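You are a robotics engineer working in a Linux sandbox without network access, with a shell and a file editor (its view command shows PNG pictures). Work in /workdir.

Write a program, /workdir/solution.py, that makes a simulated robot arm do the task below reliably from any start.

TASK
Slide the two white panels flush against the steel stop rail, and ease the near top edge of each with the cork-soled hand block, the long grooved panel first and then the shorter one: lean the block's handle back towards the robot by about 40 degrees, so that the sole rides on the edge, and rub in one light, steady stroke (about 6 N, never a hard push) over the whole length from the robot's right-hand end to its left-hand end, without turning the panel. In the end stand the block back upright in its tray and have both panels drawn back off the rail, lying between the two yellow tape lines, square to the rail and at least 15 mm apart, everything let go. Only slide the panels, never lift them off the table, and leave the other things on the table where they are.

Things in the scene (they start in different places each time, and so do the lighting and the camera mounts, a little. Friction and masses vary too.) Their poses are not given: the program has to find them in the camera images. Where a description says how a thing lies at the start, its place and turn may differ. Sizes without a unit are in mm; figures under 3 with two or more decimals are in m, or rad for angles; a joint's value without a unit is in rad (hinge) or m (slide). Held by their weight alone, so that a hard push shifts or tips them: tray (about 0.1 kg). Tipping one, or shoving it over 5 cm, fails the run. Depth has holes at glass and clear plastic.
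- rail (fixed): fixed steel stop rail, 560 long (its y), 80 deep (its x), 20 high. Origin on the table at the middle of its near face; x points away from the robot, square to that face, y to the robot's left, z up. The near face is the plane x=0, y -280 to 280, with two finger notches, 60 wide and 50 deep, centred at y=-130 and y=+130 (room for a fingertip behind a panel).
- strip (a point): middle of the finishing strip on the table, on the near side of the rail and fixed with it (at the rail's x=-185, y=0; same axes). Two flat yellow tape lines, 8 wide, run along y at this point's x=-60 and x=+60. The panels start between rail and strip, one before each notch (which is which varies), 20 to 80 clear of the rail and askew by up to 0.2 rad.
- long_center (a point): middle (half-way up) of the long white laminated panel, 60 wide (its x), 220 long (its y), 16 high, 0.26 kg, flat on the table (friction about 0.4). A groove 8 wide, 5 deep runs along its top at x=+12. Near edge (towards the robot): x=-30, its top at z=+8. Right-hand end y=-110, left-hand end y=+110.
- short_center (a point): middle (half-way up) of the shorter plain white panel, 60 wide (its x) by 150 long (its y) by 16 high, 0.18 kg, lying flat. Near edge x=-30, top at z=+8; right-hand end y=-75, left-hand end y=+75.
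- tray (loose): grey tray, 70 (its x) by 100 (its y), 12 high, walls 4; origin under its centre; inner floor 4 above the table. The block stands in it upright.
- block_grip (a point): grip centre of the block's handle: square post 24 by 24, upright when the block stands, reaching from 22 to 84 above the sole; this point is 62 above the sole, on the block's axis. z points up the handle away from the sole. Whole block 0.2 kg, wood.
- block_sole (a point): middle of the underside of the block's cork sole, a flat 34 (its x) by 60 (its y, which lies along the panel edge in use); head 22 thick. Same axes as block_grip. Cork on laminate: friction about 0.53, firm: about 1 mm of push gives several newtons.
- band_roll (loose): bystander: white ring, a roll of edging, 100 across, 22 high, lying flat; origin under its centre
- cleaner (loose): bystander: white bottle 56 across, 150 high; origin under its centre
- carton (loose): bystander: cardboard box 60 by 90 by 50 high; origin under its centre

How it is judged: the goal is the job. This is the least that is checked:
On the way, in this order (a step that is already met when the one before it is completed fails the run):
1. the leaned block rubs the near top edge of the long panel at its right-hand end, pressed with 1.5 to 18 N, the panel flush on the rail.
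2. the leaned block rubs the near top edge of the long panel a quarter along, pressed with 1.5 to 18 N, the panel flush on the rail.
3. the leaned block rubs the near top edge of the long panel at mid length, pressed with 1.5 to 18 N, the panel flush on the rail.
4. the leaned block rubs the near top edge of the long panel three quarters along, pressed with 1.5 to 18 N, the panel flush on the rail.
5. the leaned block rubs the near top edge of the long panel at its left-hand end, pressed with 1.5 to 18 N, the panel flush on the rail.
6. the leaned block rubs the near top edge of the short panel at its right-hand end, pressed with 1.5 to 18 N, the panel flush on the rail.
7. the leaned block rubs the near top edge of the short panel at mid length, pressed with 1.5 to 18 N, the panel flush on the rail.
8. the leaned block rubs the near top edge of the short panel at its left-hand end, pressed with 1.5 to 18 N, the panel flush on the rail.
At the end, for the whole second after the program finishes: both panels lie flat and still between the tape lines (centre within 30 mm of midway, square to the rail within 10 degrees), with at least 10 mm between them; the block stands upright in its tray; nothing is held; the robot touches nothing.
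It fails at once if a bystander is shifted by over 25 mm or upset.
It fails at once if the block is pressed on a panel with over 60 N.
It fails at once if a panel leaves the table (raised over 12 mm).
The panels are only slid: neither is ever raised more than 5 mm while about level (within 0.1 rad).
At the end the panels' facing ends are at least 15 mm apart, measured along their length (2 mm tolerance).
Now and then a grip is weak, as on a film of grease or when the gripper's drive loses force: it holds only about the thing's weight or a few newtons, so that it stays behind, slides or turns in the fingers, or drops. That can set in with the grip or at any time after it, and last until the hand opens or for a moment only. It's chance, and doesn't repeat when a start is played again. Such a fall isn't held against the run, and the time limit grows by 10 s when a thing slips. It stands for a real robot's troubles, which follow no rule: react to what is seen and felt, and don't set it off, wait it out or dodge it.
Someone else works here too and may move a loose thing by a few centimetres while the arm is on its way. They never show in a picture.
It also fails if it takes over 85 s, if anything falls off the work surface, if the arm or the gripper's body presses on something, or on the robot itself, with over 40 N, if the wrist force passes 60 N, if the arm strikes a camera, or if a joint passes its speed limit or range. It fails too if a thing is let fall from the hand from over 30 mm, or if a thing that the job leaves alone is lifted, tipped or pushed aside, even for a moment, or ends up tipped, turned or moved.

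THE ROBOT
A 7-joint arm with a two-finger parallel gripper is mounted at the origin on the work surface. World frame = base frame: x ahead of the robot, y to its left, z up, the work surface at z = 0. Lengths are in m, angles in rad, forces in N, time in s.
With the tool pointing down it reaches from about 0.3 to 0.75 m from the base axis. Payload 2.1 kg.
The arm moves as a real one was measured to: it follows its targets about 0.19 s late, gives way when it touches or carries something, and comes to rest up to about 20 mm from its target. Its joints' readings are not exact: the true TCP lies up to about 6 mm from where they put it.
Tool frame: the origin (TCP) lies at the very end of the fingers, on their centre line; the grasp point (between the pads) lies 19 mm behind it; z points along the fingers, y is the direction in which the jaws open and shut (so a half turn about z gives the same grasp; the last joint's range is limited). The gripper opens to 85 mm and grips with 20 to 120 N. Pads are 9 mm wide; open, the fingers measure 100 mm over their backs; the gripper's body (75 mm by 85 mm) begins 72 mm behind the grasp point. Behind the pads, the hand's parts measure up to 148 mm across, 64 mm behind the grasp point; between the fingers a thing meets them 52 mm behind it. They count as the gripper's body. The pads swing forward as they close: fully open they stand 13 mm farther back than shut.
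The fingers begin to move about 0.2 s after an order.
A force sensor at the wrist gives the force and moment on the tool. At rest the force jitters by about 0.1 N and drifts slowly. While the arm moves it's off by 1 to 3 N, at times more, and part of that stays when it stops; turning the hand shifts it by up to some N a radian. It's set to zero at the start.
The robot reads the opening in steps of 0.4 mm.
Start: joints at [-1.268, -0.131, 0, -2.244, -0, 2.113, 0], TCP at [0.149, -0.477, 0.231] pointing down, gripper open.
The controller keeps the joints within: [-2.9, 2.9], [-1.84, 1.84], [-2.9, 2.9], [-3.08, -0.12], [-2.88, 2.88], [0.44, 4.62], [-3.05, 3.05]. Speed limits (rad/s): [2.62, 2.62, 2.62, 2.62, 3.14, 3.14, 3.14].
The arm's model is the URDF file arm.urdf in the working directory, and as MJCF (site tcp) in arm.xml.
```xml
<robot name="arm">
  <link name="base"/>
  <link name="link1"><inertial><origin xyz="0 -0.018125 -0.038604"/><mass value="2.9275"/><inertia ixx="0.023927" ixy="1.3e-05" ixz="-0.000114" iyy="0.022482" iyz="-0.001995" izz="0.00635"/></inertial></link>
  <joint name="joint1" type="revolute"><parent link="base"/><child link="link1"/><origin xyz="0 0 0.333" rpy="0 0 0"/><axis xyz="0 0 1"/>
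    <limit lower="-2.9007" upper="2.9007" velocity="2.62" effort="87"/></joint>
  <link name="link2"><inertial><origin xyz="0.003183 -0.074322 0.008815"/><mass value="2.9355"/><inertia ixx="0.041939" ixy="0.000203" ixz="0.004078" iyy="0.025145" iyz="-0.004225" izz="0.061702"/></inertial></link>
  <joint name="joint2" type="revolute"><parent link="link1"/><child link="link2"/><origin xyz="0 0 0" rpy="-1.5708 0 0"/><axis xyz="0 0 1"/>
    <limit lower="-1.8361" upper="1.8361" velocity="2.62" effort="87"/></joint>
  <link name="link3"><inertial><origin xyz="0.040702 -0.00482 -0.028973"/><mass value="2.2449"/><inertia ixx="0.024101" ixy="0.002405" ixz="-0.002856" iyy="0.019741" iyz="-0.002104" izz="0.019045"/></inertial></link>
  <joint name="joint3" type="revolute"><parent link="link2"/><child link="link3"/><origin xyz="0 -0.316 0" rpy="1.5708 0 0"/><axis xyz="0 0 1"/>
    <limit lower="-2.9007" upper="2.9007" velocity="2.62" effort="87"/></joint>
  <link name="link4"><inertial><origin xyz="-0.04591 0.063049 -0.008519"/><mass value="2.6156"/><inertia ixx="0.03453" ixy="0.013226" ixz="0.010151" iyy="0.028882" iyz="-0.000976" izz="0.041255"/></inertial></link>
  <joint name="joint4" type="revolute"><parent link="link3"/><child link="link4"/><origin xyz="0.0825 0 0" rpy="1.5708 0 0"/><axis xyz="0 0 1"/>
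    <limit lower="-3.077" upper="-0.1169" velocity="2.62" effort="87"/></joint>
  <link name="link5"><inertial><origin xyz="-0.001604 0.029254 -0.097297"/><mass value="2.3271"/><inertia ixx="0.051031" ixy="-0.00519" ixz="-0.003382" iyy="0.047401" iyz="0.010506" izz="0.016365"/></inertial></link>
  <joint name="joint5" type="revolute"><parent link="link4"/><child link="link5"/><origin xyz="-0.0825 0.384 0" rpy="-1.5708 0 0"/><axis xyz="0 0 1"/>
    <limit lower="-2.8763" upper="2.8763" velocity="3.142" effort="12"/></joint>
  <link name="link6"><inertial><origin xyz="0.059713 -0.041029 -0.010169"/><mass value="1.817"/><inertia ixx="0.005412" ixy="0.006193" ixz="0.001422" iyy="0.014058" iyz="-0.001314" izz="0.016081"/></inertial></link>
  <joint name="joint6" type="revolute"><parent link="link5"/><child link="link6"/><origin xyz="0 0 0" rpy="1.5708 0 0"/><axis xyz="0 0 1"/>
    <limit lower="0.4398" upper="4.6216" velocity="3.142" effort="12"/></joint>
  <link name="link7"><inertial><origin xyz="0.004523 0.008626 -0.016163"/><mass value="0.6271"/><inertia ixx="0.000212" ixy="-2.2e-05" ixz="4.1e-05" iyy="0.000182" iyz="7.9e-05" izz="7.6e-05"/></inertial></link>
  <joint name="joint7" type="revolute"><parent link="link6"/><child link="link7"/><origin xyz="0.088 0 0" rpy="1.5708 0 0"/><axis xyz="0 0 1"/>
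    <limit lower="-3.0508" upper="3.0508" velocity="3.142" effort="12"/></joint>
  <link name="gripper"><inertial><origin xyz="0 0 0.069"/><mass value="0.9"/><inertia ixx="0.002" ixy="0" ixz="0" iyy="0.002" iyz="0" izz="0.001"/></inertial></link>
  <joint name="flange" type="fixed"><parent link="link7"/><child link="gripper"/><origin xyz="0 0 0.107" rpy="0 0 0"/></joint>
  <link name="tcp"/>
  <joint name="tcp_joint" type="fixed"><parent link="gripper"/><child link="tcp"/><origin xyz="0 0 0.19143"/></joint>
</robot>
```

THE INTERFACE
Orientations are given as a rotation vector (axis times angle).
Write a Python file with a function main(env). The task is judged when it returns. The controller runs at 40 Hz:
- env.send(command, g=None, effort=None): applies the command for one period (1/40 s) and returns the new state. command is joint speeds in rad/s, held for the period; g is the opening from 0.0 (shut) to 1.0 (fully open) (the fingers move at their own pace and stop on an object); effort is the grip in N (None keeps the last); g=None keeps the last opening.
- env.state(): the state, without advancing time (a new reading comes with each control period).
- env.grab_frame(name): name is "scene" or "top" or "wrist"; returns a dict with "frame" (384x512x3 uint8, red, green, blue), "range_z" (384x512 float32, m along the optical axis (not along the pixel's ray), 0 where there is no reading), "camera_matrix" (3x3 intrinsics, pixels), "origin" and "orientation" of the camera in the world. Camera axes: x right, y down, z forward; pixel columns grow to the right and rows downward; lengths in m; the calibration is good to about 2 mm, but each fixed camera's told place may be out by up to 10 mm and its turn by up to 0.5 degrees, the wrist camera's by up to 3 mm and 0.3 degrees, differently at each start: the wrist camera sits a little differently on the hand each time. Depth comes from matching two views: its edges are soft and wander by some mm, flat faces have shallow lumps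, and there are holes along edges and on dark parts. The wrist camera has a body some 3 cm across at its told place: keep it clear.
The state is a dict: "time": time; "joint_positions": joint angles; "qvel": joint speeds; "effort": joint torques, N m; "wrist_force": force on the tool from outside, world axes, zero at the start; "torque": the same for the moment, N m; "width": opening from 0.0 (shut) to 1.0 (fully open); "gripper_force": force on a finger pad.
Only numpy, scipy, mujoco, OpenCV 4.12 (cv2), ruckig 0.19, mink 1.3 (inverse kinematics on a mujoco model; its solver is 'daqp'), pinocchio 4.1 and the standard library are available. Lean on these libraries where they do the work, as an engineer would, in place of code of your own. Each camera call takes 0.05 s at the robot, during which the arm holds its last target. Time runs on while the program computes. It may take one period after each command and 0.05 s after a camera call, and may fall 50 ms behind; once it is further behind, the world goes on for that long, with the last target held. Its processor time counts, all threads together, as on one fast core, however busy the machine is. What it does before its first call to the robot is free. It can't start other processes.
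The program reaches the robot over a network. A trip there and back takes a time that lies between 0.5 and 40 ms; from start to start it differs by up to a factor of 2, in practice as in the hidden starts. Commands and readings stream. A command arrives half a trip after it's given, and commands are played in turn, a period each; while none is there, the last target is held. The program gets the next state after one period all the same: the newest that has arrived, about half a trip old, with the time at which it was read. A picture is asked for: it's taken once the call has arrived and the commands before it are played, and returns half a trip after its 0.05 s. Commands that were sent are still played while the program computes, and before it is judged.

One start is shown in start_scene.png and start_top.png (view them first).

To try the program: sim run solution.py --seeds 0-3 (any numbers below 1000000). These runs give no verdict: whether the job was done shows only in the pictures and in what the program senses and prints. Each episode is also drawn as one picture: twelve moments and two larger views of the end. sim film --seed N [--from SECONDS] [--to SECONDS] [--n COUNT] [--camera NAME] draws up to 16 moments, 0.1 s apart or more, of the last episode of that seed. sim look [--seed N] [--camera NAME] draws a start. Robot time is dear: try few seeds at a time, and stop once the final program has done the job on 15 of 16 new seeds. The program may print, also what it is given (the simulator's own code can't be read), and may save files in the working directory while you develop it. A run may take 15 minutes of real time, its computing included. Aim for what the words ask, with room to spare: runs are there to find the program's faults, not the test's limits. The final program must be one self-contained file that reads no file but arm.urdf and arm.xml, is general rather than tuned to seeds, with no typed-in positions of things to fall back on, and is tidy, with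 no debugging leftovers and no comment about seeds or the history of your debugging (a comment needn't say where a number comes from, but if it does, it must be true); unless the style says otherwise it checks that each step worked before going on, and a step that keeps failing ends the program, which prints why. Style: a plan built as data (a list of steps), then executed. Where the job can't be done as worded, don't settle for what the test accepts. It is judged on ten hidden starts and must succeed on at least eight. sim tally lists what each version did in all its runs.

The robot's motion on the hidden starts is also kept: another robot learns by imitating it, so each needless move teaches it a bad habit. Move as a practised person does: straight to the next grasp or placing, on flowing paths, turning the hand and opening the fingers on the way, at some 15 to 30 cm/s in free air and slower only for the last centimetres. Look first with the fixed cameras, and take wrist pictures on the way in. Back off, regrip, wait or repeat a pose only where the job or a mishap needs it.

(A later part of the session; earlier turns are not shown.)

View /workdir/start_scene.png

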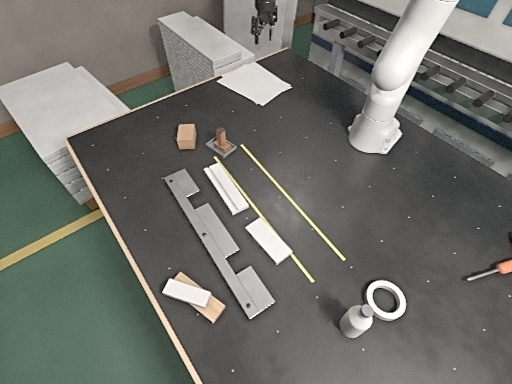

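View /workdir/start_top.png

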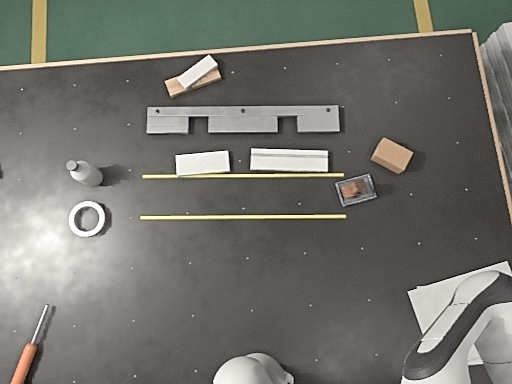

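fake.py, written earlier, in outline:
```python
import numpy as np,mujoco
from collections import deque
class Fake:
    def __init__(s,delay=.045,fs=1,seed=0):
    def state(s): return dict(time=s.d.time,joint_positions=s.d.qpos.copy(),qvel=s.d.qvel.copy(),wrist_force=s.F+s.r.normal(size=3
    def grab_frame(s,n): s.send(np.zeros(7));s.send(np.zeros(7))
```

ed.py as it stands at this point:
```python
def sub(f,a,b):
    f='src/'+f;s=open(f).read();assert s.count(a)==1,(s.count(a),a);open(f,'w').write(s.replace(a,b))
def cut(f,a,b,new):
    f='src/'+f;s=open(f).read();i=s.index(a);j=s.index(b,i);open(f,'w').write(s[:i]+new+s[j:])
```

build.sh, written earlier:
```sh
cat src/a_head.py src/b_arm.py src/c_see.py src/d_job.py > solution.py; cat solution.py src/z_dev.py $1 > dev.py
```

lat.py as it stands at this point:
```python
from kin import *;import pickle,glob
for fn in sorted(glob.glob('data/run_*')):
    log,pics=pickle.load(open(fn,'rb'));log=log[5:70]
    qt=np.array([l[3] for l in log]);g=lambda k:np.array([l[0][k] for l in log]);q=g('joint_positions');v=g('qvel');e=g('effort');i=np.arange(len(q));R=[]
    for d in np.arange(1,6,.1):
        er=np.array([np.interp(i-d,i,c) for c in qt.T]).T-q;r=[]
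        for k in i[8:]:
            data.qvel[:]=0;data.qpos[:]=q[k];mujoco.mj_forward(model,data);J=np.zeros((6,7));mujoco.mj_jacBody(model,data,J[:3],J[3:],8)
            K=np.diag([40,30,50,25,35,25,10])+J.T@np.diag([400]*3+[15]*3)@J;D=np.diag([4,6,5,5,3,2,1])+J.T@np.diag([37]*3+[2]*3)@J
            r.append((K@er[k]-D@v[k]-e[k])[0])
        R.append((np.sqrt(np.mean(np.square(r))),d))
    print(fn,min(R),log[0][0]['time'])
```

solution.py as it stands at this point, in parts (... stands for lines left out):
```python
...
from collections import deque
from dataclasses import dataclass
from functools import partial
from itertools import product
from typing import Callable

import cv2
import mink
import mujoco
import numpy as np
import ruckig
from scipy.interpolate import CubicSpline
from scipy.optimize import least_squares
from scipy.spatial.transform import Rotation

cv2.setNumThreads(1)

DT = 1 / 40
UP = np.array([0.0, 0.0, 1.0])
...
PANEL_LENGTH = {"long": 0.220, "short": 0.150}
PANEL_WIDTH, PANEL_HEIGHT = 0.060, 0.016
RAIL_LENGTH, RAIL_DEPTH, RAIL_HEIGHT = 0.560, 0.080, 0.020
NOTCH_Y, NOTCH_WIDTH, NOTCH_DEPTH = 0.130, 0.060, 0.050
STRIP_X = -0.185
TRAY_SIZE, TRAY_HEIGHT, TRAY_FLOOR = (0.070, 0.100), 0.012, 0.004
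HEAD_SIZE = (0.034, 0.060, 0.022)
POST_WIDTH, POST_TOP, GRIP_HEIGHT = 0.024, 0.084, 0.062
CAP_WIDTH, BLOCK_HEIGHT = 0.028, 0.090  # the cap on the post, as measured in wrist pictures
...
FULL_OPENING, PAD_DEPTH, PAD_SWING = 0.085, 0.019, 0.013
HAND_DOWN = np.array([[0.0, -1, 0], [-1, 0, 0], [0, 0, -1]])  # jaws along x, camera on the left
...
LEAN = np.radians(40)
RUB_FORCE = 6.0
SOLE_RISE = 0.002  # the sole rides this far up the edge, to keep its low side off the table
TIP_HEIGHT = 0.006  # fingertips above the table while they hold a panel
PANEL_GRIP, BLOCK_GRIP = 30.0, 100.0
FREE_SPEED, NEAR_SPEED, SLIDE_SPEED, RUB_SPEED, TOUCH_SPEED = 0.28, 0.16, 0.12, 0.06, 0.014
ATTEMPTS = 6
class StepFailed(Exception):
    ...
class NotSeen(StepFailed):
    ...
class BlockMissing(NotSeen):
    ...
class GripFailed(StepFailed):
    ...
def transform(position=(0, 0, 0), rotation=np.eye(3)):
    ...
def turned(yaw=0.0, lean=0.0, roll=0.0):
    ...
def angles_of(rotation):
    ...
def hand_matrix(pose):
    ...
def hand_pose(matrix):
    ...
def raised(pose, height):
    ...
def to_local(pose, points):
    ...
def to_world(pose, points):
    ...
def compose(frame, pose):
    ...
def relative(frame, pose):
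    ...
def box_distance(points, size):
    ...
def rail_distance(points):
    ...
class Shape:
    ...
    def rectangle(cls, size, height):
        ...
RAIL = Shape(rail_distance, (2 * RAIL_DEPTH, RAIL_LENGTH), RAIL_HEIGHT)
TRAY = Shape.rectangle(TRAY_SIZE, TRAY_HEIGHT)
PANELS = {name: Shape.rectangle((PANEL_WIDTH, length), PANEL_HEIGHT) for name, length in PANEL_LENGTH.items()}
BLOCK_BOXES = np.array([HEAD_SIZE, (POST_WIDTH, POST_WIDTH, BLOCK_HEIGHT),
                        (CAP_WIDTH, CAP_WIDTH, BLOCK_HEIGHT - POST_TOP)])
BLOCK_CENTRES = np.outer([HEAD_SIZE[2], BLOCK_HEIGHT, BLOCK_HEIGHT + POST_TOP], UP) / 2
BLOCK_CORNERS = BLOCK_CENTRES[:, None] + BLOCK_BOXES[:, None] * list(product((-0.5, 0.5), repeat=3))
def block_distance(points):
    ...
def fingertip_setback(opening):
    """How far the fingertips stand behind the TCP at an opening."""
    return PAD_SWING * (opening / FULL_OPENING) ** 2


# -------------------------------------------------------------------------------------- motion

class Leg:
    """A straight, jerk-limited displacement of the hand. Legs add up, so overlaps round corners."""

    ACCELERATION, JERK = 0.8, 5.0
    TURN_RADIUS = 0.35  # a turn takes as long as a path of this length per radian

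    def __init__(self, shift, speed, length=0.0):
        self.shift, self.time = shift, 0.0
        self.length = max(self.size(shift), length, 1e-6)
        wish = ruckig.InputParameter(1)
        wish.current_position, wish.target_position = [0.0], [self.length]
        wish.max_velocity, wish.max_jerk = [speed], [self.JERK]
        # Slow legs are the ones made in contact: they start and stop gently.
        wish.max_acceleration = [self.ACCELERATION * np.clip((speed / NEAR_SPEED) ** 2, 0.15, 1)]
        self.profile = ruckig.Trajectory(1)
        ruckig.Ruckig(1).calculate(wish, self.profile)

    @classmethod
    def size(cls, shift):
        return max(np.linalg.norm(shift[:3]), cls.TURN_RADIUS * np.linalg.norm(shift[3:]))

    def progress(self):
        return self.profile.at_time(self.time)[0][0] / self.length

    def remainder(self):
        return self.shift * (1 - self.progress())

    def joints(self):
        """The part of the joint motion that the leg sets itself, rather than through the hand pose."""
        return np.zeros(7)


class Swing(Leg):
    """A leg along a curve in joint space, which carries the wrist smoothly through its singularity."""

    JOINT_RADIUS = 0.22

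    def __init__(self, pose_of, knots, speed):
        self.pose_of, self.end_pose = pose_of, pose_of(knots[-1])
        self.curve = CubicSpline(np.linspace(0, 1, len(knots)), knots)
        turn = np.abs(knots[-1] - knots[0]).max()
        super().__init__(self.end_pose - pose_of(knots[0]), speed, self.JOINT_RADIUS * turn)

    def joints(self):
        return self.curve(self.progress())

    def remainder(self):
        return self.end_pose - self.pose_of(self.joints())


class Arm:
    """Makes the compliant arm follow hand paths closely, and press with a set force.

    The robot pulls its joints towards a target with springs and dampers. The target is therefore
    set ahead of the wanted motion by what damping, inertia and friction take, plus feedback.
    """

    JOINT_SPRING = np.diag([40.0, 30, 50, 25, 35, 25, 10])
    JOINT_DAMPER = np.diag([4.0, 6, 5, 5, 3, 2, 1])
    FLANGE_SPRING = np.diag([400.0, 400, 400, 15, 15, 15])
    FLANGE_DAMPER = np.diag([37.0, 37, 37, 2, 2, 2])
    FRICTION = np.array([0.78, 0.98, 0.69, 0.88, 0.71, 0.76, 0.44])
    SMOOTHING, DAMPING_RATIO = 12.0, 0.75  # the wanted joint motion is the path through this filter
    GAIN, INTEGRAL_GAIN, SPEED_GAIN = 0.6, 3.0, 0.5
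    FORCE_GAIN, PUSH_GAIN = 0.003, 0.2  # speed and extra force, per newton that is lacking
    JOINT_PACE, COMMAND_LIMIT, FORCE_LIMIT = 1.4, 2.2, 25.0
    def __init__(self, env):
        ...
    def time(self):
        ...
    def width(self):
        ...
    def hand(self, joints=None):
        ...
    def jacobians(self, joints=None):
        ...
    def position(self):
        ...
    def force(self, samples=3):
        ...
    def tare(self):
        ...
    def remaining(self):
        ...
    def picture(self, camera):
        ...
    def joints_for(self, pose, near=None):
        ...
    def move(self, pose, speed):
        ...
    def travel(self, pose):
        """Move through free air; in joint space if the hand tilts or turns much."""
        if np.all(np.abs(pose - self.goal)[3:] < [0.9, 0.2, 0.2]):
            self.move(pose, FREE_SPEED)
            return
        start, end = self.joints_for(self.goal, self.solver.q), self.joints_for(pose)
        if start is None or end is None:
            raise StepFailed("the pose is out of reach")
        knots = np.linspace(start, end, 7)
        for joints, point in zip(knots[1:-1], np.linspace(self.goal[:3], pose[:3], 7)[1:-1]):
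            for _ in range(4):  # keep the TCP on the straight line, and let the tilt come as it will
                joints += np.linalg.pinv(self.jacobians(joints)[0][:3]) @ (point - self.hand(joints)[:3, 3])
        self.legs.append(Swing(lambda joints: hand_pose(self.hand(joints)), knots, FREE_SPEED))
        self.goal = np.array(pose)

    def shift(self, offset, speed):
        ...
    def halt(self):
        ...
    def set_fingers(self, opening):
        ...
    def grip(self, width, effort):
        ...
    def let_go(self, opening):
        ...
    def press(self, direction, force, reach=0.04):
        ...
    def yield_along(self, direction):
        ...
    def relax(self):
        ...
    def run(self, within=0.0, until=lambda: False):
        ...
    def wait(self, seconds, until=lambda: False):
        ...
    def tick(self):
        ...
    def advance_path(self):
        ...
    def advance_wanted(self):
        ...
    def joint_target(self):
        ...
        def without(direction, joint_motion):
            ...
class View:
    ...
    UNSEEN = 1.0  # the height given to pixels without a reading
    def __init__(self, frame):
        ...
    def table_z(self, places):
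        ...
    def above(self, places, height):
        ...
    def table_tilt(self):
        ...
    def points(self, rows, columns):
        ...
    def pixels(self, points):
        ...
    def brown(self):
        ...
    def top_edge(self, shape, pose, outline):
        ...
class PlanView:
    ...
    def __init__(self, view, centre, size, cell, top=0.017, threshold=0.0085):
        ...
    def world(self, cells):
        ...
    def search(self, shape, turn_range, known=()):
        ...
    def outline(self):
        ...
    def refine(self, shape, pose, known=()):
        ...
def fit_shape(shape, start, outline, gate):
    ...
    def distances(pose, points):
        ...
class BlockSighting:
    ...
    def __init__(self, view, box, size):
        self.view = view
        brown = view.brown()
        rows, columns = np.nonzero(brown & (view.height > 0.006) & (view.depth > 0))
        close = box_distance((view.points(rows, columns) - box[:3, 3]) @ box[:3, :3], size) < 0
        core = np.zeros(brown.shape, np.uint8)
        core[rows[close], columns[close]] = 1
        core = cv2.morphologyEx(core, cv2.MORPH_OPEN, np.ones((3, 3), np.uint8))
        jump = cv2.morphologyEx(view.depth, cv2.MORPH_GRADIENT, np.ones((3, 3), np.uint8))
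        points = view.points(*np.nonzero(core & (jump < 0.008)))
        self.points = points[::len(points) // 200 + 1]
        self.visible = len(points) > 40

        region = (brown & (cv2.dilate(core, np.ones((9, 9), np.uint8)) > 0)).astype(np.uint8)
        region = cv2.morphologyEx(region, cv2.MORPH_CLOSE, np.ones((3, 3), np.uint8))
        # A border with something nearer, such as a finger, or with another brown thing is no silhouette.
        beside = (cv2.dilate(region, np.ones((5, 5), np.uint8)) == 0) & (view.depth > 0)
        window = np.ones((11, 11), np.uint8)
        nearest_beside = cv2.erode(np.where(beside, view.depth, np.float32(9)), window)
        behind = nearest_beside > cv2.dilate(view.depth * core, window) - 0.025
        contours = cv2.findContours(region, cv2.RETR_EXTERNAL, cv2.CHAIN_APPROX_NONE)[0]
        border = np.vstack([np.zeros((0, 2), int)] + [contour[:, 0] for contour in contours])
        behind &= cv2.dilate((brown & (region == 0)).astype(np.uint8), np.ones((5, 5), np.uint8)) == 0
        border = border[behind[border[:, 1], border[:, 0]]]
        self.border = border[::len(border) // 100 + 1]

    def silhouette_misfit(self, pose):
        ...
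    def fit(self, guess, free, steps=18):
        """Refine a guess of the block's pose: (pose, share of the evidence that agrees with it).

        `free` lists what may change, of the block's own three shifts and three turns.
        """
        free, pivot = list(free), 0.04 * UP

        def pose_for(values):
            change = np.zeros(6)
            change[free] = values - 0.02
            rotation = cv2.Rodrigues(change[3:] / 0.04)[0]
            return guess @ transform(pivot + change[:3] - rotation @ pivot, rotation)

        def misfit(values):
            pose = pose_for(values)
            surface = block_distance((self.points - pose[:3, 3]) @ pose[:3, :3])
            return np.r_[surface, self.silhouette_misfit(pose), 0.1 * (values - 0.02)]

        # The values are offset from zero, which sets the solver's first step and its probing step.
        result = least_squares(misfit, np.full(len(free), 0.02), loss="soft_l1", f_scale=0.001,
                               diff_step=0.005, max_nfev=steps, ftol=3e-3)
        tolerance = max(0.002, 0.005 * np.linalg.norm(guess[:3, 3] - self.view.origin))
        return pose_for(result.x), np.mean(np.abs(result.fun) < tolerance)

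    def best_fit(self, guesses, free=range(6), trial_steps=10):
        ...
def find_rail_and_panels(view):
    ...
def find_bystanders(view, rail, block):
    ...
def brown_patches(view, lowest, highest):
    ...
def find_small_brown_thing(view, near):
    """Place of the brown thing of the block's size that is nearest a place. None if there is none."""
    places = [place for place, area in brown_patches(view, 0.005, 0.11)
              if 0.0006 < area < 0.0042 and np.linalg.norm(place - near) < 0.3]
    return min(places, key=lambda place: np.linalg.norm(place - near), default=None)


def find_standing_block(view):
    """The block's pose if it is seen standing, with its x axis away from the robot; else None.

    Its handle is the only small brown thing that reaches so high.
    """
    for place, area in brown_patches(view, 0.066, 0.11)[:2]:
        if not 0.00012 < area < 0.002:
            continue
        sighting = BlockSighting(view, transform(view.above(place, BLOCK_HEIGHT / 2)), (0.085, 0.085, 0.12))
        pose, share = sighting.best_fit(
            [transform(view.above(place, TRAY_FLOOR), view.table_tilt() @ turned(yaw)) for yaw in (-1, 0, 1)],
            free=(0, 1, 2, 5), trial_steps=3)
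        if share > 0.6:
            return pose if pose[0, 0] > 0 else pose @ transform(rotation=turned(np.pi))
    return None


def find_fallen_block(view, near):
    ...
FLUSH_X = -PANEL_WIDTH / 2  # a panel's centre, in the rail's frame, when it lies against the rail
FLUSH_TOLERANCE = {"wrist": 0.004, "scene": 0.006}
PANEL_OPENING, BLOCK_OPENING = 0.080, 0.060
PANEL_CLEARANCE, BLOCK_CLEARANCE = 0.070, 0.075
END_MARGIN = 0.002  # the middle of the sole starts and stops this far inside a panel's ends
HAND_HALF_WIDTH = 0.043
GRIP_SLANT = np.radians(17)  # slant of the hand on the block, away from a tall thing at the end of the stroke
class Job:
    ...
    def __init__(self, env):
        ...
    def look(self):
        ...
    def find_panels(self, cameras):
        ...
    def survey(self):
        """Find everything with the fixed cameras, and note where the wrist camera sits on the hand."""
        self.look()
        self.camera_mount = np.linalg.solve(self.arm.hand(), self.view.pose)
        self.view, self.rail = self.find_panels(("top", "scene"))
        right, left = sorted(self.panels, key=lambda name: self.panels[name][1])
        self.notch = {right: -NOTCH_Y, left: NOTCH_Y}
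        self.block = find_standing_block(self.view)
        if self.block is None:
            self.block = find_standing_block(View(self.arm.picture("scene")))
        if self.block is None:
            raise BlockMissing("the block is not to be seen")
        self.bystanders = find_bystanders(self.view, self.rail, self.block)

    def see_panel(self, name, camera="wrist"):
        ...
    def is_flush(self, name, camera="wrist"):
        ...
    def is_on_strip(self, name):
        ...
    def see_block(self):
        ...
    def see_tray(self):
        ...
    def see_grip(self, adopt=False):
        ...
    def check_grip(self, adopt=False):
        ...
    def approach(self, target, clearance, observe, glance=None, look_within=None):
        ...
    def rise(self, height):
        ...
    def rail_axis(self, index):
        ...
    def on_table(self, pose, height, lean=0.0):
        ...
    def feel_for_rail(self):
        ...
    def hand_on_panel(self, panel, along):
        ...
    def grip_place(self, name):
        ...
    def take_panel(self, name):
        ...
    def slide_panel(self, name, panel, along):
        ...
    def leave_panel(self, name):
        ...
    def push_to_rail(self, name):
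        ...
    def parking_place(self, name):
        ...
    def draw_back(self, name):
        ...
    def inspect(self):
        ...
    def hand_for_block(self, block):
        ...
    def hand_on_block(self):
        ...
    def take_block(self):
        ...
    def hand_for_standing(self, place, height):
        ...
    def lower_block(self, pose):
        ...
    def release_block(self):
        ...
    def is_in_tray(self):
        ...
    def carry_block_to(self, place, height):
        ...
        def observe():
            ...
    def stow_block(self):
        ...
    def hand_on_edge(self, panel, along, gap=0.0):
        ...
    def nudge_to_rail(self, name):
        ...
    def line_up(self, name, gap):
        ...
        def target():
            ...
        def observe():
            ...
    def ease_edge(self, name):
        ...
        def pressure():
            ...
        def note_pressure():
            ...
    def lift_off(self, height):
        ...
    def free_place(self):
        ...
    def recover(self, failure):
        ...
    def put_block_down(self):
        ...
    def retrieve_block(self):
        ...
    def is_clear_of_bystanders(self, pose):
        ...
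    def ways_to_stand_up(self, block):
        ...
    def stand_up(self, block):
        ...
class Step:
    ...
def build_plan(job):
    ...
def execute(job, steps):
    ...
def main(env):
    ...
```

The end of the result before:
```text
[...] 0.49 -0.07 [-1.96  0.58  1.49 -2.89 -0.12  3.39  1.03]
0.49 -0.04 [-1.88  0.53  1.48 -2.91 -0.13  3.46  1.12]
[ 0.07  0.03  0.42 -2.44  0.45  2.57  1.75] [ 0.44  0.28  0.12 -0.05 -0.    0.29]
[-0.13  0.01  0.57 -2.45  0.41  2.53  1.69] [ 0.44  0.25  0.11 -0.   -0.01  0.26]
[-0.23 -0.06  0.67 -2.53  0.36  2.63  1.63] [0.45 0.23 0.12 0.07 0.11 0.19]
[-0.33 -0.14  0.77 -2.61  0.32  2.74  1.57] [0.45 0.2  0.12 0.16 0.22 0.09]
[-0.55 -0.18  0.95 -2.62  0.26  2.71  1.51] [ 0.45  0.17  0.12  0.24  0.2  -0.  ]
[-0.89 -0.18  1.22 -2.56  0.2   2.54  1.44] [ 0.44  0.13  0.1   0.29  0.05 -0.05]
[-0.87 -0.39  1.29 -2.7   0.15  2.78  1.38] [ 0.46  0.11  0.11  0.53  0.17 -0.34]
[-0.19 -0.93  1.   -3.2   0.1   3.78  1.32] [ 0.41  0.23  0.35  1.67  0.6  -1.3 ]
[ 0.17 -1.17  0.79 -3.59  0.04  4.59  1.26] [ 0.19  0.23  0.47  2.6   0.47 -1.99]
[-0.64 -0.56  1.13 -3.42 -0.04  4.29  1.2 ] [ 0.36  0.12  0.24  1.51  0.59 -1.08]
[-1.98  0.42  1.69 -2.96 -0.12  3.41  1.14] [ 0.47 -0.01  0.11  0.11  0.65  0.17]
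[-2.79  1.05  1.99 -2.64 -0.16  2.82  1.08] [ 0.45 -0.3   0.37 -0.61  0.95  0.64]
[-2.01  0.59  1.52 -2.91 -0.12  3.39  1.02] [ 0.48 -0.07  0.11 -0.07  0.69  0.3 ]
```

```bash
cd /workdir && export OMP_NUM_THREADS=1 OPENBLAS_NUM_THREADS=1 && grep -h 'panel wrist' data/notes_* | sed 's/.*rail//; s/plane.*//' | tr -d '[]' | awk '{for(i=1;i<=3;i++){if(NR==1||$i<a[i])a[i]=$i;if(NR==1||$i>b[i])b[i]=$i}}END{print a[1],b[1],a[2],b[2],a[3],b[3]}'; for f in data/notes_*; do grep -m1 ' tray' $f; done; cat > mc.py <<'E'
import sys,time,collections
exec(open(sys.argv[1]).read())
from fake import Fake
np.set_printoptions(precision=2,suppress=True,linewidth=200)
class V:
    def above(s,p,h): return np.r_[p,h]
    def table_tilt(s): return np.eye(3)
R=collections.defaultdict(list);C=BLOCK_CORNERS.reshape(-1,3)
for seed in range(int(sys.argv[2])):
    r=np.random.default_rng(seed);j=Job(Fake());a=j.arm;j.view=V();j.rail=r.uniform([.57,-.13,-.13],[.71,.14,.13])
    s=r.choice([-1,1]);j.notch={'long':s*.13,'short':-s*.13};slant=r.random()<.3
    j.bystanders=np.array([[-.1,.1 if slant else 1,.1]]);tray=r.uniform([.38,-.46,-.35],[.62,-.28,.35])
    L=[]
    def tick(): a.advance_path();L.append((a.solver.q,a.hand(a.solver.q),a.reference.copy()))
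    a.tick=tick
    def go(tag,p,c):
        L.clear();p0=a.reference.copy();g0=a.goal.copy()
        try: a.travel(raised(p,c))
        except StepFailed: print(seed,tag,'unreachable');return
        a.run(c/3);n=len(L);a.move(p,.16);a.run()
        Q=np.array([l[0] for l in L]);H=np.array([l[1] for l in L]);P=H[:n,:3,3];d=raised(p,c)[:3]-g0[:3];u=np.clip((P-g0[:3])@d/(d@d),0,1)
        dev=np.linalg.norm((P-g0[:3]-u[:,None]*d)[:,:2],axis=1).max();B=H[:n]@j.in_hand;low=((B[:,2,:3]@C.T).min(1)+B[:,2,3])
        A=np.array([hand_pose(h)[3:] for h in H]);over=np.maximum(A-np.maximum(g0,p)[3:],np.minimum(g0,p)[3:]-A).max()
        err=max(np.linalg.norm(l[1]-hand_matrix(l[2])) for l in L)
        m=(u>.15)&(u<.9)
        R[tag].append((dev*1e3,-(low[m].min() if m.any() else .1)*1e3,(P[:,2].max()-max(g0[2],p[2]+c))*1e3,over,err,np.abs(np.diff(Q,axis=0)).max()*40,len(L)/40,seed))
    def grab(pl):
        j.block=j.on_table(pl,.004);g=j.hand_on_block();j.in_hand=np.linalg.solve(hand_matrix(g),j.block);return g
    def edge(n): return j.hand_on_edge([FLUSH_X,j.notch[n],0],-PANEL_LENGTH[n]/2)
    def rub(n,l): a.shift(PANEL_LENGTH[n]*j.rail_axis(1),.1);a.run();j.rise(l)
    g=grab(tray);a.move(np.r_[.6,.13,.07,0,0,0],.28);a.run();a.travel(raised(g,.075));a.run(.025);a.move(g,.16);a.run();j.rise(.075)
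    go('tray>long',edge('long'),.055);rub('long',.025)
    if seed%2:
        a.run();g2=grab(j.free_place());go('long>strip',g2,.03);j.rise(.075);n=r.choice(['long','short']);go('strip>edge',edge(n),.055)
        if n=='long': rub('long',.025);go('long>short',edge('short'),.025)
    else: go('long>short',edge('short'),.025)
    rub('short',.06);go('short>tray',g,.075);j.rise(.075);go('tray>panel',j.hand_on_panel([FLUSH_X,-.13,0],0),.07)
print('dev -low high over err qv T')
for k,v in R.items():
    v=np.array(v);print(k,len(v));print('  med',np.median(v,0)[:-1],'\n  p95',np.percentile(v,95,0)[:-1],'\n  max',v.max(0)[:-1],v[v.argmax(0),-1][:-1])
E
cp solution.py old.py; time python mc.py old.py 200
```

```text
0.5845 0.7156 -0.0833 0.1237 -0.1342 0.1069
14.94 tray [ 0.4437 -0.5108 -0.2246] ms 17
13.47 tray [ 0.4502 -0.4361  0.2769] ms 16
14.18 tray [ 0.3641 -0.4533  0.0976] ms 18
14.69 tray [ 0.4584 -0.3491  0.0215] ms 16
13.88 tray [ 0.5633 -0.3436  0.0873] ms 17
14.20 tray [ 0.4503 -0.4423 -0.078 ] ms 19
13.99 tray [ 0.3804 -0.322  -0.0752] ms 12
14.38 tray [ 0.5389 -0.4163  0.271 ] ms 18
14.16 tray [ 0.3472 -0.371  -0.0301] ms 16
13.84 tray [ 0.3925 -0.3663  0.2114] ms 17
14.32 tray [ 0.5006 -0.4476 -0.1378] ms 18
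14.25 tray [ 0.5668 -0.3211 -0.0506] ms 19
14.07 tray [ 0.4324 -0.4589 -0.0875] ms 18
14.46 tray [ 0.5541 -0.3389 -0.0012] ms 18
13.78 tray [ 0.495  -0.3778  0.0298] ms 15
14.25 tray [ 0.4885 -0.2959 -0.2151] ms 18
Traceback (most recent call last):
  File "/workdir/mc.py", line 31, in <module>
    g=grab(tray);a.move(np.r_[.6,.13,.07,0,0,0],.28);a.run();a.travel(raised(g,.075));a.run(.025);a.move(g,.16);a.run();j.rise(.075)
                                                             ~~~~~~~~^^^^^^^^^^^^^^^^
  File "<string>", line 328, in travel
StepFailed: the pose is out of reach

real	0m25.114s
user	0m24.995s
sys	0m0.096s
```

```bash
cd /workdir && export OMP_NUM_THREADS=1 OPENBLAS_NUM_THREADS=1 && sed -i 's/\[.38,-.46,-.35\],\[.62,-.28,.35\]/[.34,-.51,-.3],[.58,-.29,.3]/; s/\[.57,-.13,-.13\],\[.71,.14,.13\]/[.57,-.13,-.15],[.72,.13,.15]/' mc.py && sed -i 's/^    L=\[\]$/    L=[];tray[:2]*=min(1,.7\/np.linalg.norm(tray[:2]))/' mc.py && time python mc.py old.py 200
```

```text
dev -low high over err qv T
tray>long 200
  med [  1.55 -59.68  -1.41   0.14   0.     1.29   2.2 ] 
  p95 [  6.3  -51.5   -0.94   0.4    0.     1.47   3.03] 
  max [27.17 -0.04 59.65  0.92  0.    2.13  3.58] [29. 29. 29. 29. 29. 29. 29.]
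long>short 155
  med [  0.04 -31.36   0.06   0.     0.     1.28   1.15] 
  p95 [  0.09 -31.29   0.12   0.     0.     1.45   2.73] 
  max [  0.12 -31.25   0.13   0.     0.     1.48   2.75] [126. 126.   8. 142. 142. 162.  36.]
short>tray 200
  med [  0.36 -63.24  -0.67   0.16   0.     1.14   2.83] 
  p95 [  3.45 -55.85   3.46   0.5    0.     1.52   3.7 ] 
  max [ 13.91 -13.43  43.79   0.86   0.01   4.89   3.92] [53. 53. 53. 53. 53. 53. 95.]
tray>panel 200
  med [  4.29 -32.07  -3.21   0.     0.     0.63   2.2 ] 
  p95 [  8.25 -25.69  -2.48   0.12   0.     0.95   2.7 ] 
  max [ 13.74 -25.1   -2.25   0.21   0.     1.14   2.9 ] [156.  59. 179.  59.  16. 123. 179.]
long>strip 100
  med [  0.03 -27.43  -0.08   0.11   0.     1.39   1.77] 
  p95 [  0.5  -23.98   0.1    0.29   0.     1.46   1.93] 
  max [  3.72 -18.93   6.33   0.49   0.     1.88   2.02] [71. 71. 71. 71. 29. 71. 71.]
strip>edge 100
  med [  3.   -60.59  -1.51   0.14   0.     1.41   1.99] 
  p95 [ 12.58 -45.4    6.8    0.58   0.     1.53   2.75] 
  max [25.9   2.12 84.72  0.8   0.    2.33  3.45] [ 53.  53.  53.  29. 157.  53.  53.]

real	0m47.043s
user	0m46.882s
sys	0m0.093s
```

```bash
cd /workdir && export OMP_NUM_THREADS=1 OPENBLAS_NUM_THREADS=1 && python - <<'E'
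from ed import *
cut('b_arm.py','        knots = np.linspace(start, end, 7)','        self.legs.append(Swing','''        knots = self.joint_path(start, end)
''')
sub('b_arm.py','''    # Orders
''','''    def joint_path(self, start, end, count=7):
        """Knots of a smooth joint path that keeps the TCP on the straight line, and lets the tilt come as it will."""
        knots = np.linspace(start, end, count + 2)
        line = np.linspace(self.hand(start)[:3, 3], self.hand(end)[:3, 3], count + 2)[1:-1]
        steps = np.kron(np.diff(np.eye(count + 2), axis=0), np.eye(7))
        stiffness = self.PATH_TENSION * (steps.T @ steps)[7:-7]
        for _ in range(5):  # Gauss-Newton; the tension keeps the knots together near singular postures
            tip = block_diag(*(self.jacobians(joints)[0][:3] for joints in knots[1:-1]))
            miss = (line - [self.hand(joints)[:3, 3] for joints in knots[1:-1]]).ravel()
            change = np.linalg.solve(tip.T @ tip + stiffness[:, 7:-7], tip.T @ miss - stiffness @ knots.ravel())
            knots[1:-1] += change.reshape(-1, 7) / max(1.0, np.abs(change).max() / 0.25)
            knots = np.clip(knots, *(self.model.jnt_range + [0.06, -0.06]).T)
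        return knots

    # Orders
''')
sub('b_arm.py','''    JOINT_PACE, COMMAND''','''    PATH_TENSION = 0.01
    JOINT_PACE, COMMAND''')
sub('a_head.py','from scipy.optimize','from scipy.linalg import block_diag\nfrom scipy.optimize')
E
sh build.sh; nproc; for t in 0.003 0.01 0.03; do sed "s/PATH_TENSION = 0.01/PATH_TENSION = $t/" solution.py > v$t.py; python mc.py v$t.py 200 > o$t.txt & done; wait; tail -n 30 o0.003.txt o0.01.txt o0.03.txt
```

```text
1
==> o0.003.txt <==
dev -low high over err qv T
tray>long 200
  med [  1.71 -59.03  -1.41   0.13   0.     1.23   2.2 ] 
  p95 [  5.43 -52.99  -0.91   0.37   0.     1.45   3.  ] 
  max [ 11.92 -43.31  -0.82   0.82   0.     2.16   3.35] [ 75.  25.  59.  29. 142.  25.  59.]
long>short 155
  med [  0.04 -31.36   0.06   0.     0.     1.28   1.15] 
  p95 [  0.09 -31.29   0.12   0.     0.     1.45   2.73] 
  max [  0.12 -31.25   0.13   0.     0.     1.48   2.75] [126. 126.   8. 142. 142. 162.  36.]
short>tray 200
  med [  1.03 -62.67  -0.64   0.15   0.     1.09   2.83] 
  p95 [  3.52 -56.03  -0.5    0.46   0.     1.48   3.7 ] 
  max [  5.39 -19.37  -0.46   0.66   0.     1.98   3.92] [ 34. 112.  31.  35. 149.  53.  95.]
tray>panel 200
  med [  4.29 -32.07  -3.22   0.     0.     0.63   2.2 ] 
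  p95 [  8.25 -25.62  -2.49   0.12   0.     0.94   2.7 ] 
  max [ 13.74 -24.93  -2.25   0.21   0.     1.14   2.9 ] [156.  59. 179.  59.  16. 123. 179.]
long>strip 100
  med [  0.11 -27.18  -0.11   0.11   0.     1.34   1.77] 
  p95 [  0.34 -23.63  -0.08   0.29   0.     1.4    1.93] 
  max [  0.63 -20.25  -0.07   0.48   0.     1.58   1.98] [ 71.  71. 155.  71.  29.  71.   3.]
strip>edge 100
  med [  3.   -59.97  -1.59   0.14   0.     1.36   1.99] 
  p95 [  4.34 -52.39  -1.13   0.39   0.     1.45   2.6 ] 
  max [  4.64 -48.41  -0.9    0.69   0.     1.55   3.  ] [ 25.  25.   3.  25. 157.  35.  53.]

==> o0.01.txt <==
dev -low high over err qv T
tray>long 200
  med [  2.64 -57.96  -1.55   0.13   0.     1.24   2.19] 
  p95 [  8.22 -50.4   -1.04   0.38   0.     1.43   3.  ] 
  max [ 15.64 -33.53  -0.96   0.7    0.     1.62   3.35] [ 29.  29.  59.  29. 142.  25.  59.]
long>short 155
  med [  0.04 -31.36   0.06   0.     0.     1.28   1.15] 
  p95 [  0.09 -31.29   0.12   0.     0.     1.45   2.73] 
  max [  0.12 -31.25   0.13   0.     0.     1.48   2.75] [126. 126.   8. 142. 142. 162.  36.]
short>tray 200
  med [  2.95 -60.9   -0.78   0.14   0.     1.09   2.83] 
  p95 [  8.53 -50.06  -0.63   0.42   0.     1.47   3.7 ] 
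  max [ 18.31 -32.14  -0.57   0.62   0.     1.64   3.92] [ 53.  53.  35.  35. 149.  25.  95.]
tray>panel 200
  med [  4.29 -32.07  -3.22   0.     0.     0.63   2.2 ] 
  p95 [  8.25 -25.53  -2.51   0.12   0.     0.94   2.7 ] 
  max [ 13.74 -24.66  -2.25   0.21   0.     1.14   2.9 ] [156.  59. 179.  59.  16. 123. 179.]
long>strip 100
  med [  0.34 -26.75  -0.19   0.11   0.     1.33   1.77] 
  p95 [  0.79 -21.9   -0.14   0.28   0.     1.4    1.93] 
  max [  1.33 -15.91  -0.13   0.44   0.     1.53   1.98] [ 3. 71. 71. 71. 29. 35.  3.]
strip>edge 100
  med [  3.   -59.34  -1.75   0.14   0.     1.36   1.98] 
  p95 [  6.76 -46.06  -1.26   0.34   0.     1.45   2.6 ] 
  max [ 12.81 -28.68  -0.98   0.61   0.     1.54   2.92] [ 53.  53.   3.  29. 157.  35.  53.]

==> o0.03.txt <==
dev -low high over err qv T
tray>long 200
  med [  4.84 -55.74  -1.84   0.12   0.     1.23   2.17] 
  p95 [ 12.74 -43.6   -1.32   0.36   0.     1.42   3.  ] 
  max [ 26.79 -17.44  -1.18   0.51   0.     1.47   3.35] [ 29.  29.  29. 112. 142.  25.  59.]
long>short 155
  med [  0.04 -31.36   0.06   0.     0.     1.28   1.15] 
  p95 [  0.09 -31.29   0.12   0.     0.     1.45   2.73] 
  max [  0.12 -31.25   0.13   0.     0.     1.48   2.75] [126. 126.   8. 142. 142. 162.  36.]
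short>tray 200
  med [  7.02 -57.54  -1.12   0.13   0.     1.08   2.83] 
  p95 [ 15.86 -41.48  -0.92   0.37   0.     1.45   3.7 ] 
  max [ 22.62 -29.65  -0.77   0.54   0.     1.5    3.92] [ 53.  29.  35.  35. 149.  25.  95.]
tray>panel 200
  med [  4.29 -32.07  -3.27   0.     0.     0.63   2.2 ] 
  p95 [  8.25 -25.27  -2.51   0.12   0.     0.94   2.7 ] 
  max [ 13.74 -24.06  -2.25   0.21   0.     1.14   2.9 ] [156.  59. 179.  59.  16. 123. 179.]
long>strip 100
  med [  0.84 -25.43  -0.36   0.11   0.     1.33   1.77] 
  p95 [  1.77 -18.51  -0.29   0.26   0.     1.39   1.93] 
  max [ 3.51 -9.75 -0.25  0.38  0.    1.46  1.98] [ 3. 71. 71.  3. 29. 71.  3.]
strip>edge 100
  med [  4.14 -57.67  -2.07   0.13   0.     1.35   1.98] 
  p95 [ 11.12 -38.25  -1.45   0.41   0.     1.43   2.58] 
  max [ 24.62 -15.43  -1.16   0.54   0.     1.46   2.92] [ 53.  53.   3.  29. 157.  35.  53.]
```

```bash
cd /workdir && export OMP_NUM_THREADS=1 OPENBLAS_NUM_THREADS=1 && python - <<'E'
from ed import *
sub('b_arm.py','''that keeps the TCP on the straight line, and lets the tilt come as it will."""''','''that takes the TCP over a shallow arch, and lets the tilt come as it will."""''')
sub('b_arm.py','''        line = np.linspace(self.hand(start)[:3, 3], self.hand(end)[:3, 3], count + 2)[1:-1]
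''','''        arch = np.linspace(self.hand(start)[:3, 3], self.hand(end)[:3, 3], count + 2)
        arch[:, 2] += 0.06 * np.linalg.norm(arch[-1] - arch[0]) * np.sin(np.linspace(0, np.pi, count + 2))
''')
sub('b_arm.py','miss = (line - [','miss = (arch[1:-1] - [')
sub('c_see.py','''        jump = cv2.morphologyEx(view.depth''','''        # Smudges and reflections are brown too, so only the largest patch counts.
        labels = cv2.connectedComponents(cv2.dilate(core, np.ones((7, 7), np.uint8)))[1]
        core &= labels == np.bincount(labels[core > 0], minlength=1).argmax()
        jump = cv2.morphologyEx(view.depth''')
E
sh build.sh; cat > t10.py <<'E'
import sys,time
exec(open(sys.argv[1]).read())
import pickle,glob,os
np.set_printoptions(precision=2,suppress=True,linewidth=220)
from fake import Fake
B=[];G=[];ms=[]
for fn in sorted(glob.glob('data/run_*'),key=os.path.getmtime):
    try: notes=[n.split() for n in open(fn.replace('run_','notes_').replace('pkl','txt'))]
    except: continue
    log,pics=pickle.load(open(fn,'rb'));t=np.array([l[0]['time'] for l in log])
    j=Job(Fake());j.camera_mount=np.linalg.solve(j.arm.hand(log[0][0]['joint_positions']),View(pics[0][2]).pose);o=[];g=[]
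    for w in notes:
        T=float(w[0])
        if w[1]=='find_standing_block':
            p=min(pics,key=lambda p:abs(p[0]-T));v=View(p[2]);sh=[]
            f=BlockSighting.best_fit
            def bf(s,*a,**k): r=f(s,*a,**k);sh.append(r[1]);return r
            BlockSighting.best_fit=bf;t0=time.process_time();b=find_standing_block(v);ms.append(time.process_time()-t0);BlockSighting.best_fit=f
            o.append(p[1][0]+(' None' if b is None else ' %.2f/%.2f'%(angles_of(b[:3,:3])[0],sh[-1])))
            if b is not None: blk=b;j.in_hand=None
        if w[1]=='grip':
            j.view=View(min((p for p in pics if p[1]=='wrist'),key=lambda p:abs(p[0]-T))[2]);first=j.in_hand is None
            if first:
                i=max(k for k in range(1,len(log)) if t[k]<T and log[k][0]['gripper_force']>50>=log[k-1][0]['gripper_force']);j.in_hand=np.linalg.solve(j.arm.hand(log[i+3][0]['joint_positions']),blk)
            sh=[];f=BlockSighting.fit
            def ff(s,*a,**k): r=f(s,*a,**k);sh.append(r[1]);return r
            BlockSighting.fit=ff;r=j.see_grip(first);BlockSighting.fit=f;g.append('%s%.2f'%('!' if r else '',max(sh,default=0)))
    print(fn[9:14],*o,'|',*g)
print(np.mean(ms),np.max(ms))
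E
python t10.py old.py; python t10.py solution.py; sed 's/loss="soft_l1", f_scale=0.001,/loss="cauchy", f_scale=0.0015,/' solution.py > vc.py;  python t10.py vc.py
```

```text
26324 t 0.05/0.99 w -0.05/0.98 w -0.07/0.95 | 0.95 0.95 0.93 0.92 0.94 0.94
25308 t 0.31/0.99 w 0.32/0.97 w 0.29/0.96 w 0.27/0.96 | 0.97 0.97 0.96 !0.93 0.99 0.98 0.95 0.90 0.94 0.97
25121 t -0.12/1.00 w -0.14/0.95 w -0.14/0.91 w -0.14/0.86 w 0.09/0.74 w -0.17/0.88 | 0.92 0.88 0.94 !0.85 0.89 0.88 0.90 0.91 0.92 0.92 0.93
26614 t 0.23/1.00 w 0.20/0.97 w 0.21/0.92 s 0.19/0.89 w -0.06/0.93 w -0.00/0.91 w 0.25/0.94 | 0.95 0.93 0.87 0.93 0.92 0.93 0.94 0.93
27366 t 0.11/1.00 w 0.06/0.99 s None w None w 0.79/0.94 w 0.17/0.94 | 0.98 0.98 0.97 0.94 0.94 0.96 0.94 0.98
27871 t -0.21/1.00 w -0.29/0.95 s None w None w -0.89/0.94 w -0.07/0.98 | 0.92 0.97 0.87 0.95 0.92 0.91 0.93 0.93
28751 t -0.05/0.99 w -0.08/0.96 w -0.07/0.98 w -0.00/0.90 | 0.96 0.93 0.94 0.93 0.92 0.96
27077 t -0.07/0.96 w -0.00/0.96 w -0.01/0.89 | 0.89 0.97 0.88 0.91 0.89 0.92
28385 t 0.09/0.96 w 0.04/0.96 w 0.05/0.96 w -0.06/0.87 | 0.91 0.89 0.87 0.91 0.89 0.95
26126 t 0.25/1.00 w 0.24/0.99 w 0.10/0.95 | 0.94 0.94 0.90 0.89 0.91 0.97
26290 t -0.05/0.97 w -0.12/0.94 w -0.08/0.99 | 0.91 0.91 0.86 0.91 0.88 0.93
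28900 t 0.04/0.99 w -0.07/1.00 w 0.03/0.88 | 0.88 0.93 0.93 0.94 0.94 0.91
29039 t -0.29/0.99 w -0.30/0.98 s None w None w -0.83/0.87 w -0.21/0.93 | 0.92 0.96 0.91 0.95 0.92 0.94 0.90 0.90
25806 t 0.20/1.00 w 0.24/0.99 w -0.24/0.87 w 0.13/0.99 | 0.96 0.98 !0.74 !0.84 0.98 0.99 0.96 0.99 0.96 0.98
28572 t 0.00/1.00 w -0.08/0.98 w -0.07/0.89 | 0.85 0.94 0.92 0.94 0.90 0.93
25848 t 0.08/1.00 w 0.00/0.98 w 0.92/0.60 w -0.04/0.82 w -0.05/0.89 w -0.36/0.75 | 0.99 0.99 !0.65 0.60 !0.96 0.91 0.99 0.97 0.96
0.019183476464788726 0.026450130000000183
26324 t 0.05/0.99 w -0.05/0.98 w -0.07/0.95 | 0.95 0.95 0.93 0.92 0.94 0.94
25308 t 0.31/0.99 w 0.32/0.97 w 0.29/0.96 w 0.27/0.96 | 0.97 0.97 0.96 !0.93 0.99 0.98 0.95 0.90 0.94 0.97
25121 t -0.12/1.00 w -0.14/0.95 w -0.14/0.91 w -0.13/0.88 w 0.10/0.86 w -0.21/0.91 | 0.92 0.88 0.94 !0.86 0.90 0.88 0.91 0.91 0.92 0.92 0.93
26614 t 0.23/1.00 w 0.20/0.97 w 0.21/0.92 s 0.19/0.89 w -0.06/0.93 w -0.00/0.91 w 0.25/0.94 | 0.95 0.93 0.87 0.93 0.92 0.93 0.94 0.93
27366 t 0.11/1.00 w 0.06/0.99 s None w None w 0.79/0.94 w 0.16/0.96 | 0.98 0.98 0.97 0.94 0.94 0.96 0.94 0.98
27871 t -0.21/1.00 w -0.29/0.95 s None w None w -0.89/0.94 w -0.08/0.98 | 0.92 0.97 0.87 0.95 0.92 0.91 0.93 0.93
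28751 t -0.05/0.99 w -0.08/0.96 w -0.07/0.98 w -0.00/0.90 | 0.96 0.93 0.94 0.93 0.92 0.96
27077 t -0.07/0.96 w -0.00/0.96 w -0.01/0.89 | 0.89 0.97 0.88 0.91 0.89 0.92
28385 t 0.09/0.96 w 0.04/0.96 w 0.05/0.96 w -0.06/0.87 | 0.91 0.89 0.87 0.91 0.89 0.95
26126 t 0.25/1.00 w 0.24/0.99 w 0.10/0.95 | 0.98 0.94 0.90 0.89 0.91 0.97
26290 t -0.05/0.97 w -0.12/0.94 w -0.08/0.99 | 0.91 0.91 0.86 0.91 0.88 0.93
28900 t 0.04/0.99 w -0.07/1.00 w 0.03/0.88 | 0.88 0.93 0.93 0.94 0.94 0.91
29039 t -0.29/0.99 w -0.30/0.98 s None w None w -0.83/0.87 w -0.21/0.93 | 0.92 0.96 0.91 0.95 0.92 0.94 0.90 0.90
25806 t 0.20/1.00 w 0.24/0.99 w -0.21/0.95 w 0.13/0.99 | 0.96 0.98 !0.74 !0.84 0.97 0.99 0.96 0.99 0.94 0.97
28572 t 0.00/1.00 w -0.08/0.98 w -0.07/0.89 | 0.85 0.94 0.92 0.94 0.90 0.93
25848 t 0.08/1.00 w 0.00/0.98 w -0.06/0.97 w -0.10/0.90 w -0.05/0.89 w 0.01/0.99 | 0.99 0.99 0.96 0.96 0.96 0.91 0.99 0.99 0.96
0.01948344759154929 0.026113950000000052
26324 t 0.06/0.99 w -0.05/0.98 w -0.07/0.95 | 0.94 0.94 0.93 0.92 0.93 0.93
25308 t 0.31/0.99 w 0.31/0.97 w 0.29/0.96 w 0.26/0.96 | 0.97 0.96 0.97 !0.92 0.97 0.98 0.96 0.90 0.95 0.97
25121 t -0.13/1.00 w -0.14/0.95 w -0.14/0.91 w -0.13/0.88 w 0.09/0.86 w -0.22/0.92 | 0.92 0.88 0.94 !0.86 0.89 0.87 0.90 0.91 0.92 0.92 0.93
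26614 t 0.23/1.00 w 0.20/0.97 w 0.21/0.92 s 0.08/0.81 w -0.05/0.94 w 0.02/0.91 w 0.25/0.93 | 0.94 0.93 0.88 0.93 0.91 0.91 0.93 0.93
27366 t 0.10/0.99 w 0.06/0.99 s None w None w 0.81/0.94 w 0.16/0.96 | 0.94 0.98 0.96 0.95 0.93 0.96 0.93 0.96
27871 t -0.22/1.00 w -0.29/0.95 s None w None w -0.90/0.94 w -0.08/0.98 | 0.92 0.97 0.87 0.95 0.90 0.91 0.92 0.93
28751 t -0.02/0.99 w -0.08/0.96 w -0.07/0.97 w -0.00/0.90 | 0.96 0.94 0.94 0.93 0.92 0.94
27077 t -0.06/0.96 w -0.00/0.95 w -0.02/0.88 | 0.89 0.97 0.88 0.91 0.87 0.91
28385 t 0.10/0.95 w 0.04/0.96 w 0.05/0.96 w -0.06/0.88 | 0.90 0.90 0.88 0.91 0.89 0.95
26126 t 0.25/1.00 w 0.24/0.99 w 0.10/0.95 | 0.98 0.94 0.90 0.90 0.92 0.97
26290 t -0.04/0.96 w -0.12/0.95 w -0.08/0.98 | 0.91 0.92 0.87 0.91 0.88 0.93
28900 t 0.03/0.99 w -0.07/0.99 w 0.04/0.88 | 0.87 0.93 0.93 0.94 0.94 0.90
29039 t -0.27/0.98 w -0.30/0.98 s None w None w -0.85/0.87 w -0.20/0.91 | 0.93 0.94 0.92 0.93 0.92 0.93 0.89 0.90
25806 t 0.19/1.00 w 0.24/0.99 w -0.22/0.94 w 0.12/0.99 | 0.96 0.98 !0.74 !0.88 0.97 0.99 0.96 0.98 0.94 0.97
28572 t -0.01/1.00 w -0.08/0.98 w -0.07/0.90 | 0.86 0.92 0.91 0.93 0.90 0.93
25848 t 0.08/1.00 w 0.00/0.98 w -0.06/0.97 w -0.10/0.90 w -0.06/0.90 w 0.03/0.98 | 0.99 0.99 0.96 0.96 0.97 0.91 0.99 0.99 0.97
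0.020498511267605653 0.02990182000000008
```

```bash
cd /workdir && export OMP_NUM_THREADS=1 OPENBLAS_NUM_THREADS=1 && sed 's/loss="soft_l1", f_scale=0.001,/loss="cauchy", f_scale=0.0015,/' old.py > vc.py;  python t10.py vc.py | grep 25848; python mc.py solution.py 300; python t4.py 2>&1 | tail -15
```

```text
25848 t 0.08/1.00 w 0.00/0.98 w 0.88/0.65 w -0.10/0.84 w -0.06/0.90 w 0.01/0.91 | 0.98 0.99 0.83 0.83 0.97 0.91 0.99 0.96 0.97
dev -low high over err qv T
tray>long 300
  med [  2.81 -63.19  10.15   0.15   0.     1.28   2.19] 
  p95 [  8.43 -55.41  24.54   0.47   0.     1.46   3.  ] 
  max [ 18.01 -37.    29.61   0.82   0.     1.74   3.38] [ 11.  25.  59.  29. 242.  25.  59.]
long>short 234
  med [  0.03 -31.36   0.06   0.     0.     1.28   1.15] 
  p95 [  0.09 -31.3    0.12   0.     0.     1.45   2.73] 
  max [  0.13 -31.25   0.13   0.     0.     1.48   2.83] [239. 239. 242. 239. 239. 162. 233.]
short>tray 300
  med [  3.66 -74.35  22.86   0.18   0.     1.11   2.83] 
  p95 [ 10.5  -61.45  37.1    0.5    0.     1.49   3.7 ] 
  max [ 19.99 -28.48  40.75   0.71   0.     1.88   3.92] [112.  53.  95.  35. 149. 297.  95.]
tray>panel 300
  med [  4.25 -32.24  -2.98   0.     0.     0.62   2.23] 
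  p95 [  7.85 -30.88   3.25   0.12   0.     0.93   2.68] 
  max [ 13.74 -29.28   8.96   0.19   0.     1.14   2.9 ] [156. 178.  59.  59.  16. 123. 179.]
long>strip 150
  med [  0.37 -30.59   3.71   0.11   0.     1.34   1.77] 
  p95 [  0.9  -25.     5.84   0.32   0.     1.41   1.93] 
  max [  3.34 -16.87   5.92   0.57   0.     1.59   2.02] [295. 241. 141. 295. 279. 241. 295.]
strip>edge 150
  med [  3.   -62.57   3.82   0.16   0.     1.38   2.  ] 
  p95 [  7.95 -49.52  13.24   0.51   0.     1.45   2.63] 
  max [ 18.79 -27.3   13.49   0.75   0.     1.56   3.15] [279. 279. 215. 279. 273.  35. 279.]
[ 570.84 -171.49   -1.99] [ 0.1  -0.01 -0.  ] 0.024909257888793945
Traceback (most recent call last):
  File "/workdir/t4.py", line 6, in <module>
    log,pics=pickle.load(open(f'data/run_{key}.pkl','rb'));v=View(min(pics,key=lambda p:abs(p[0]-t))[2]);t0=time.time();T=find_standing_block(v);print(T[:3,3]*1e3,angles_of(T[:3,:3]),time.time()-t0)
                                                                                                                                                       ~^^^^^^
TypeError: 'NoneType' object is not subscriptable
```

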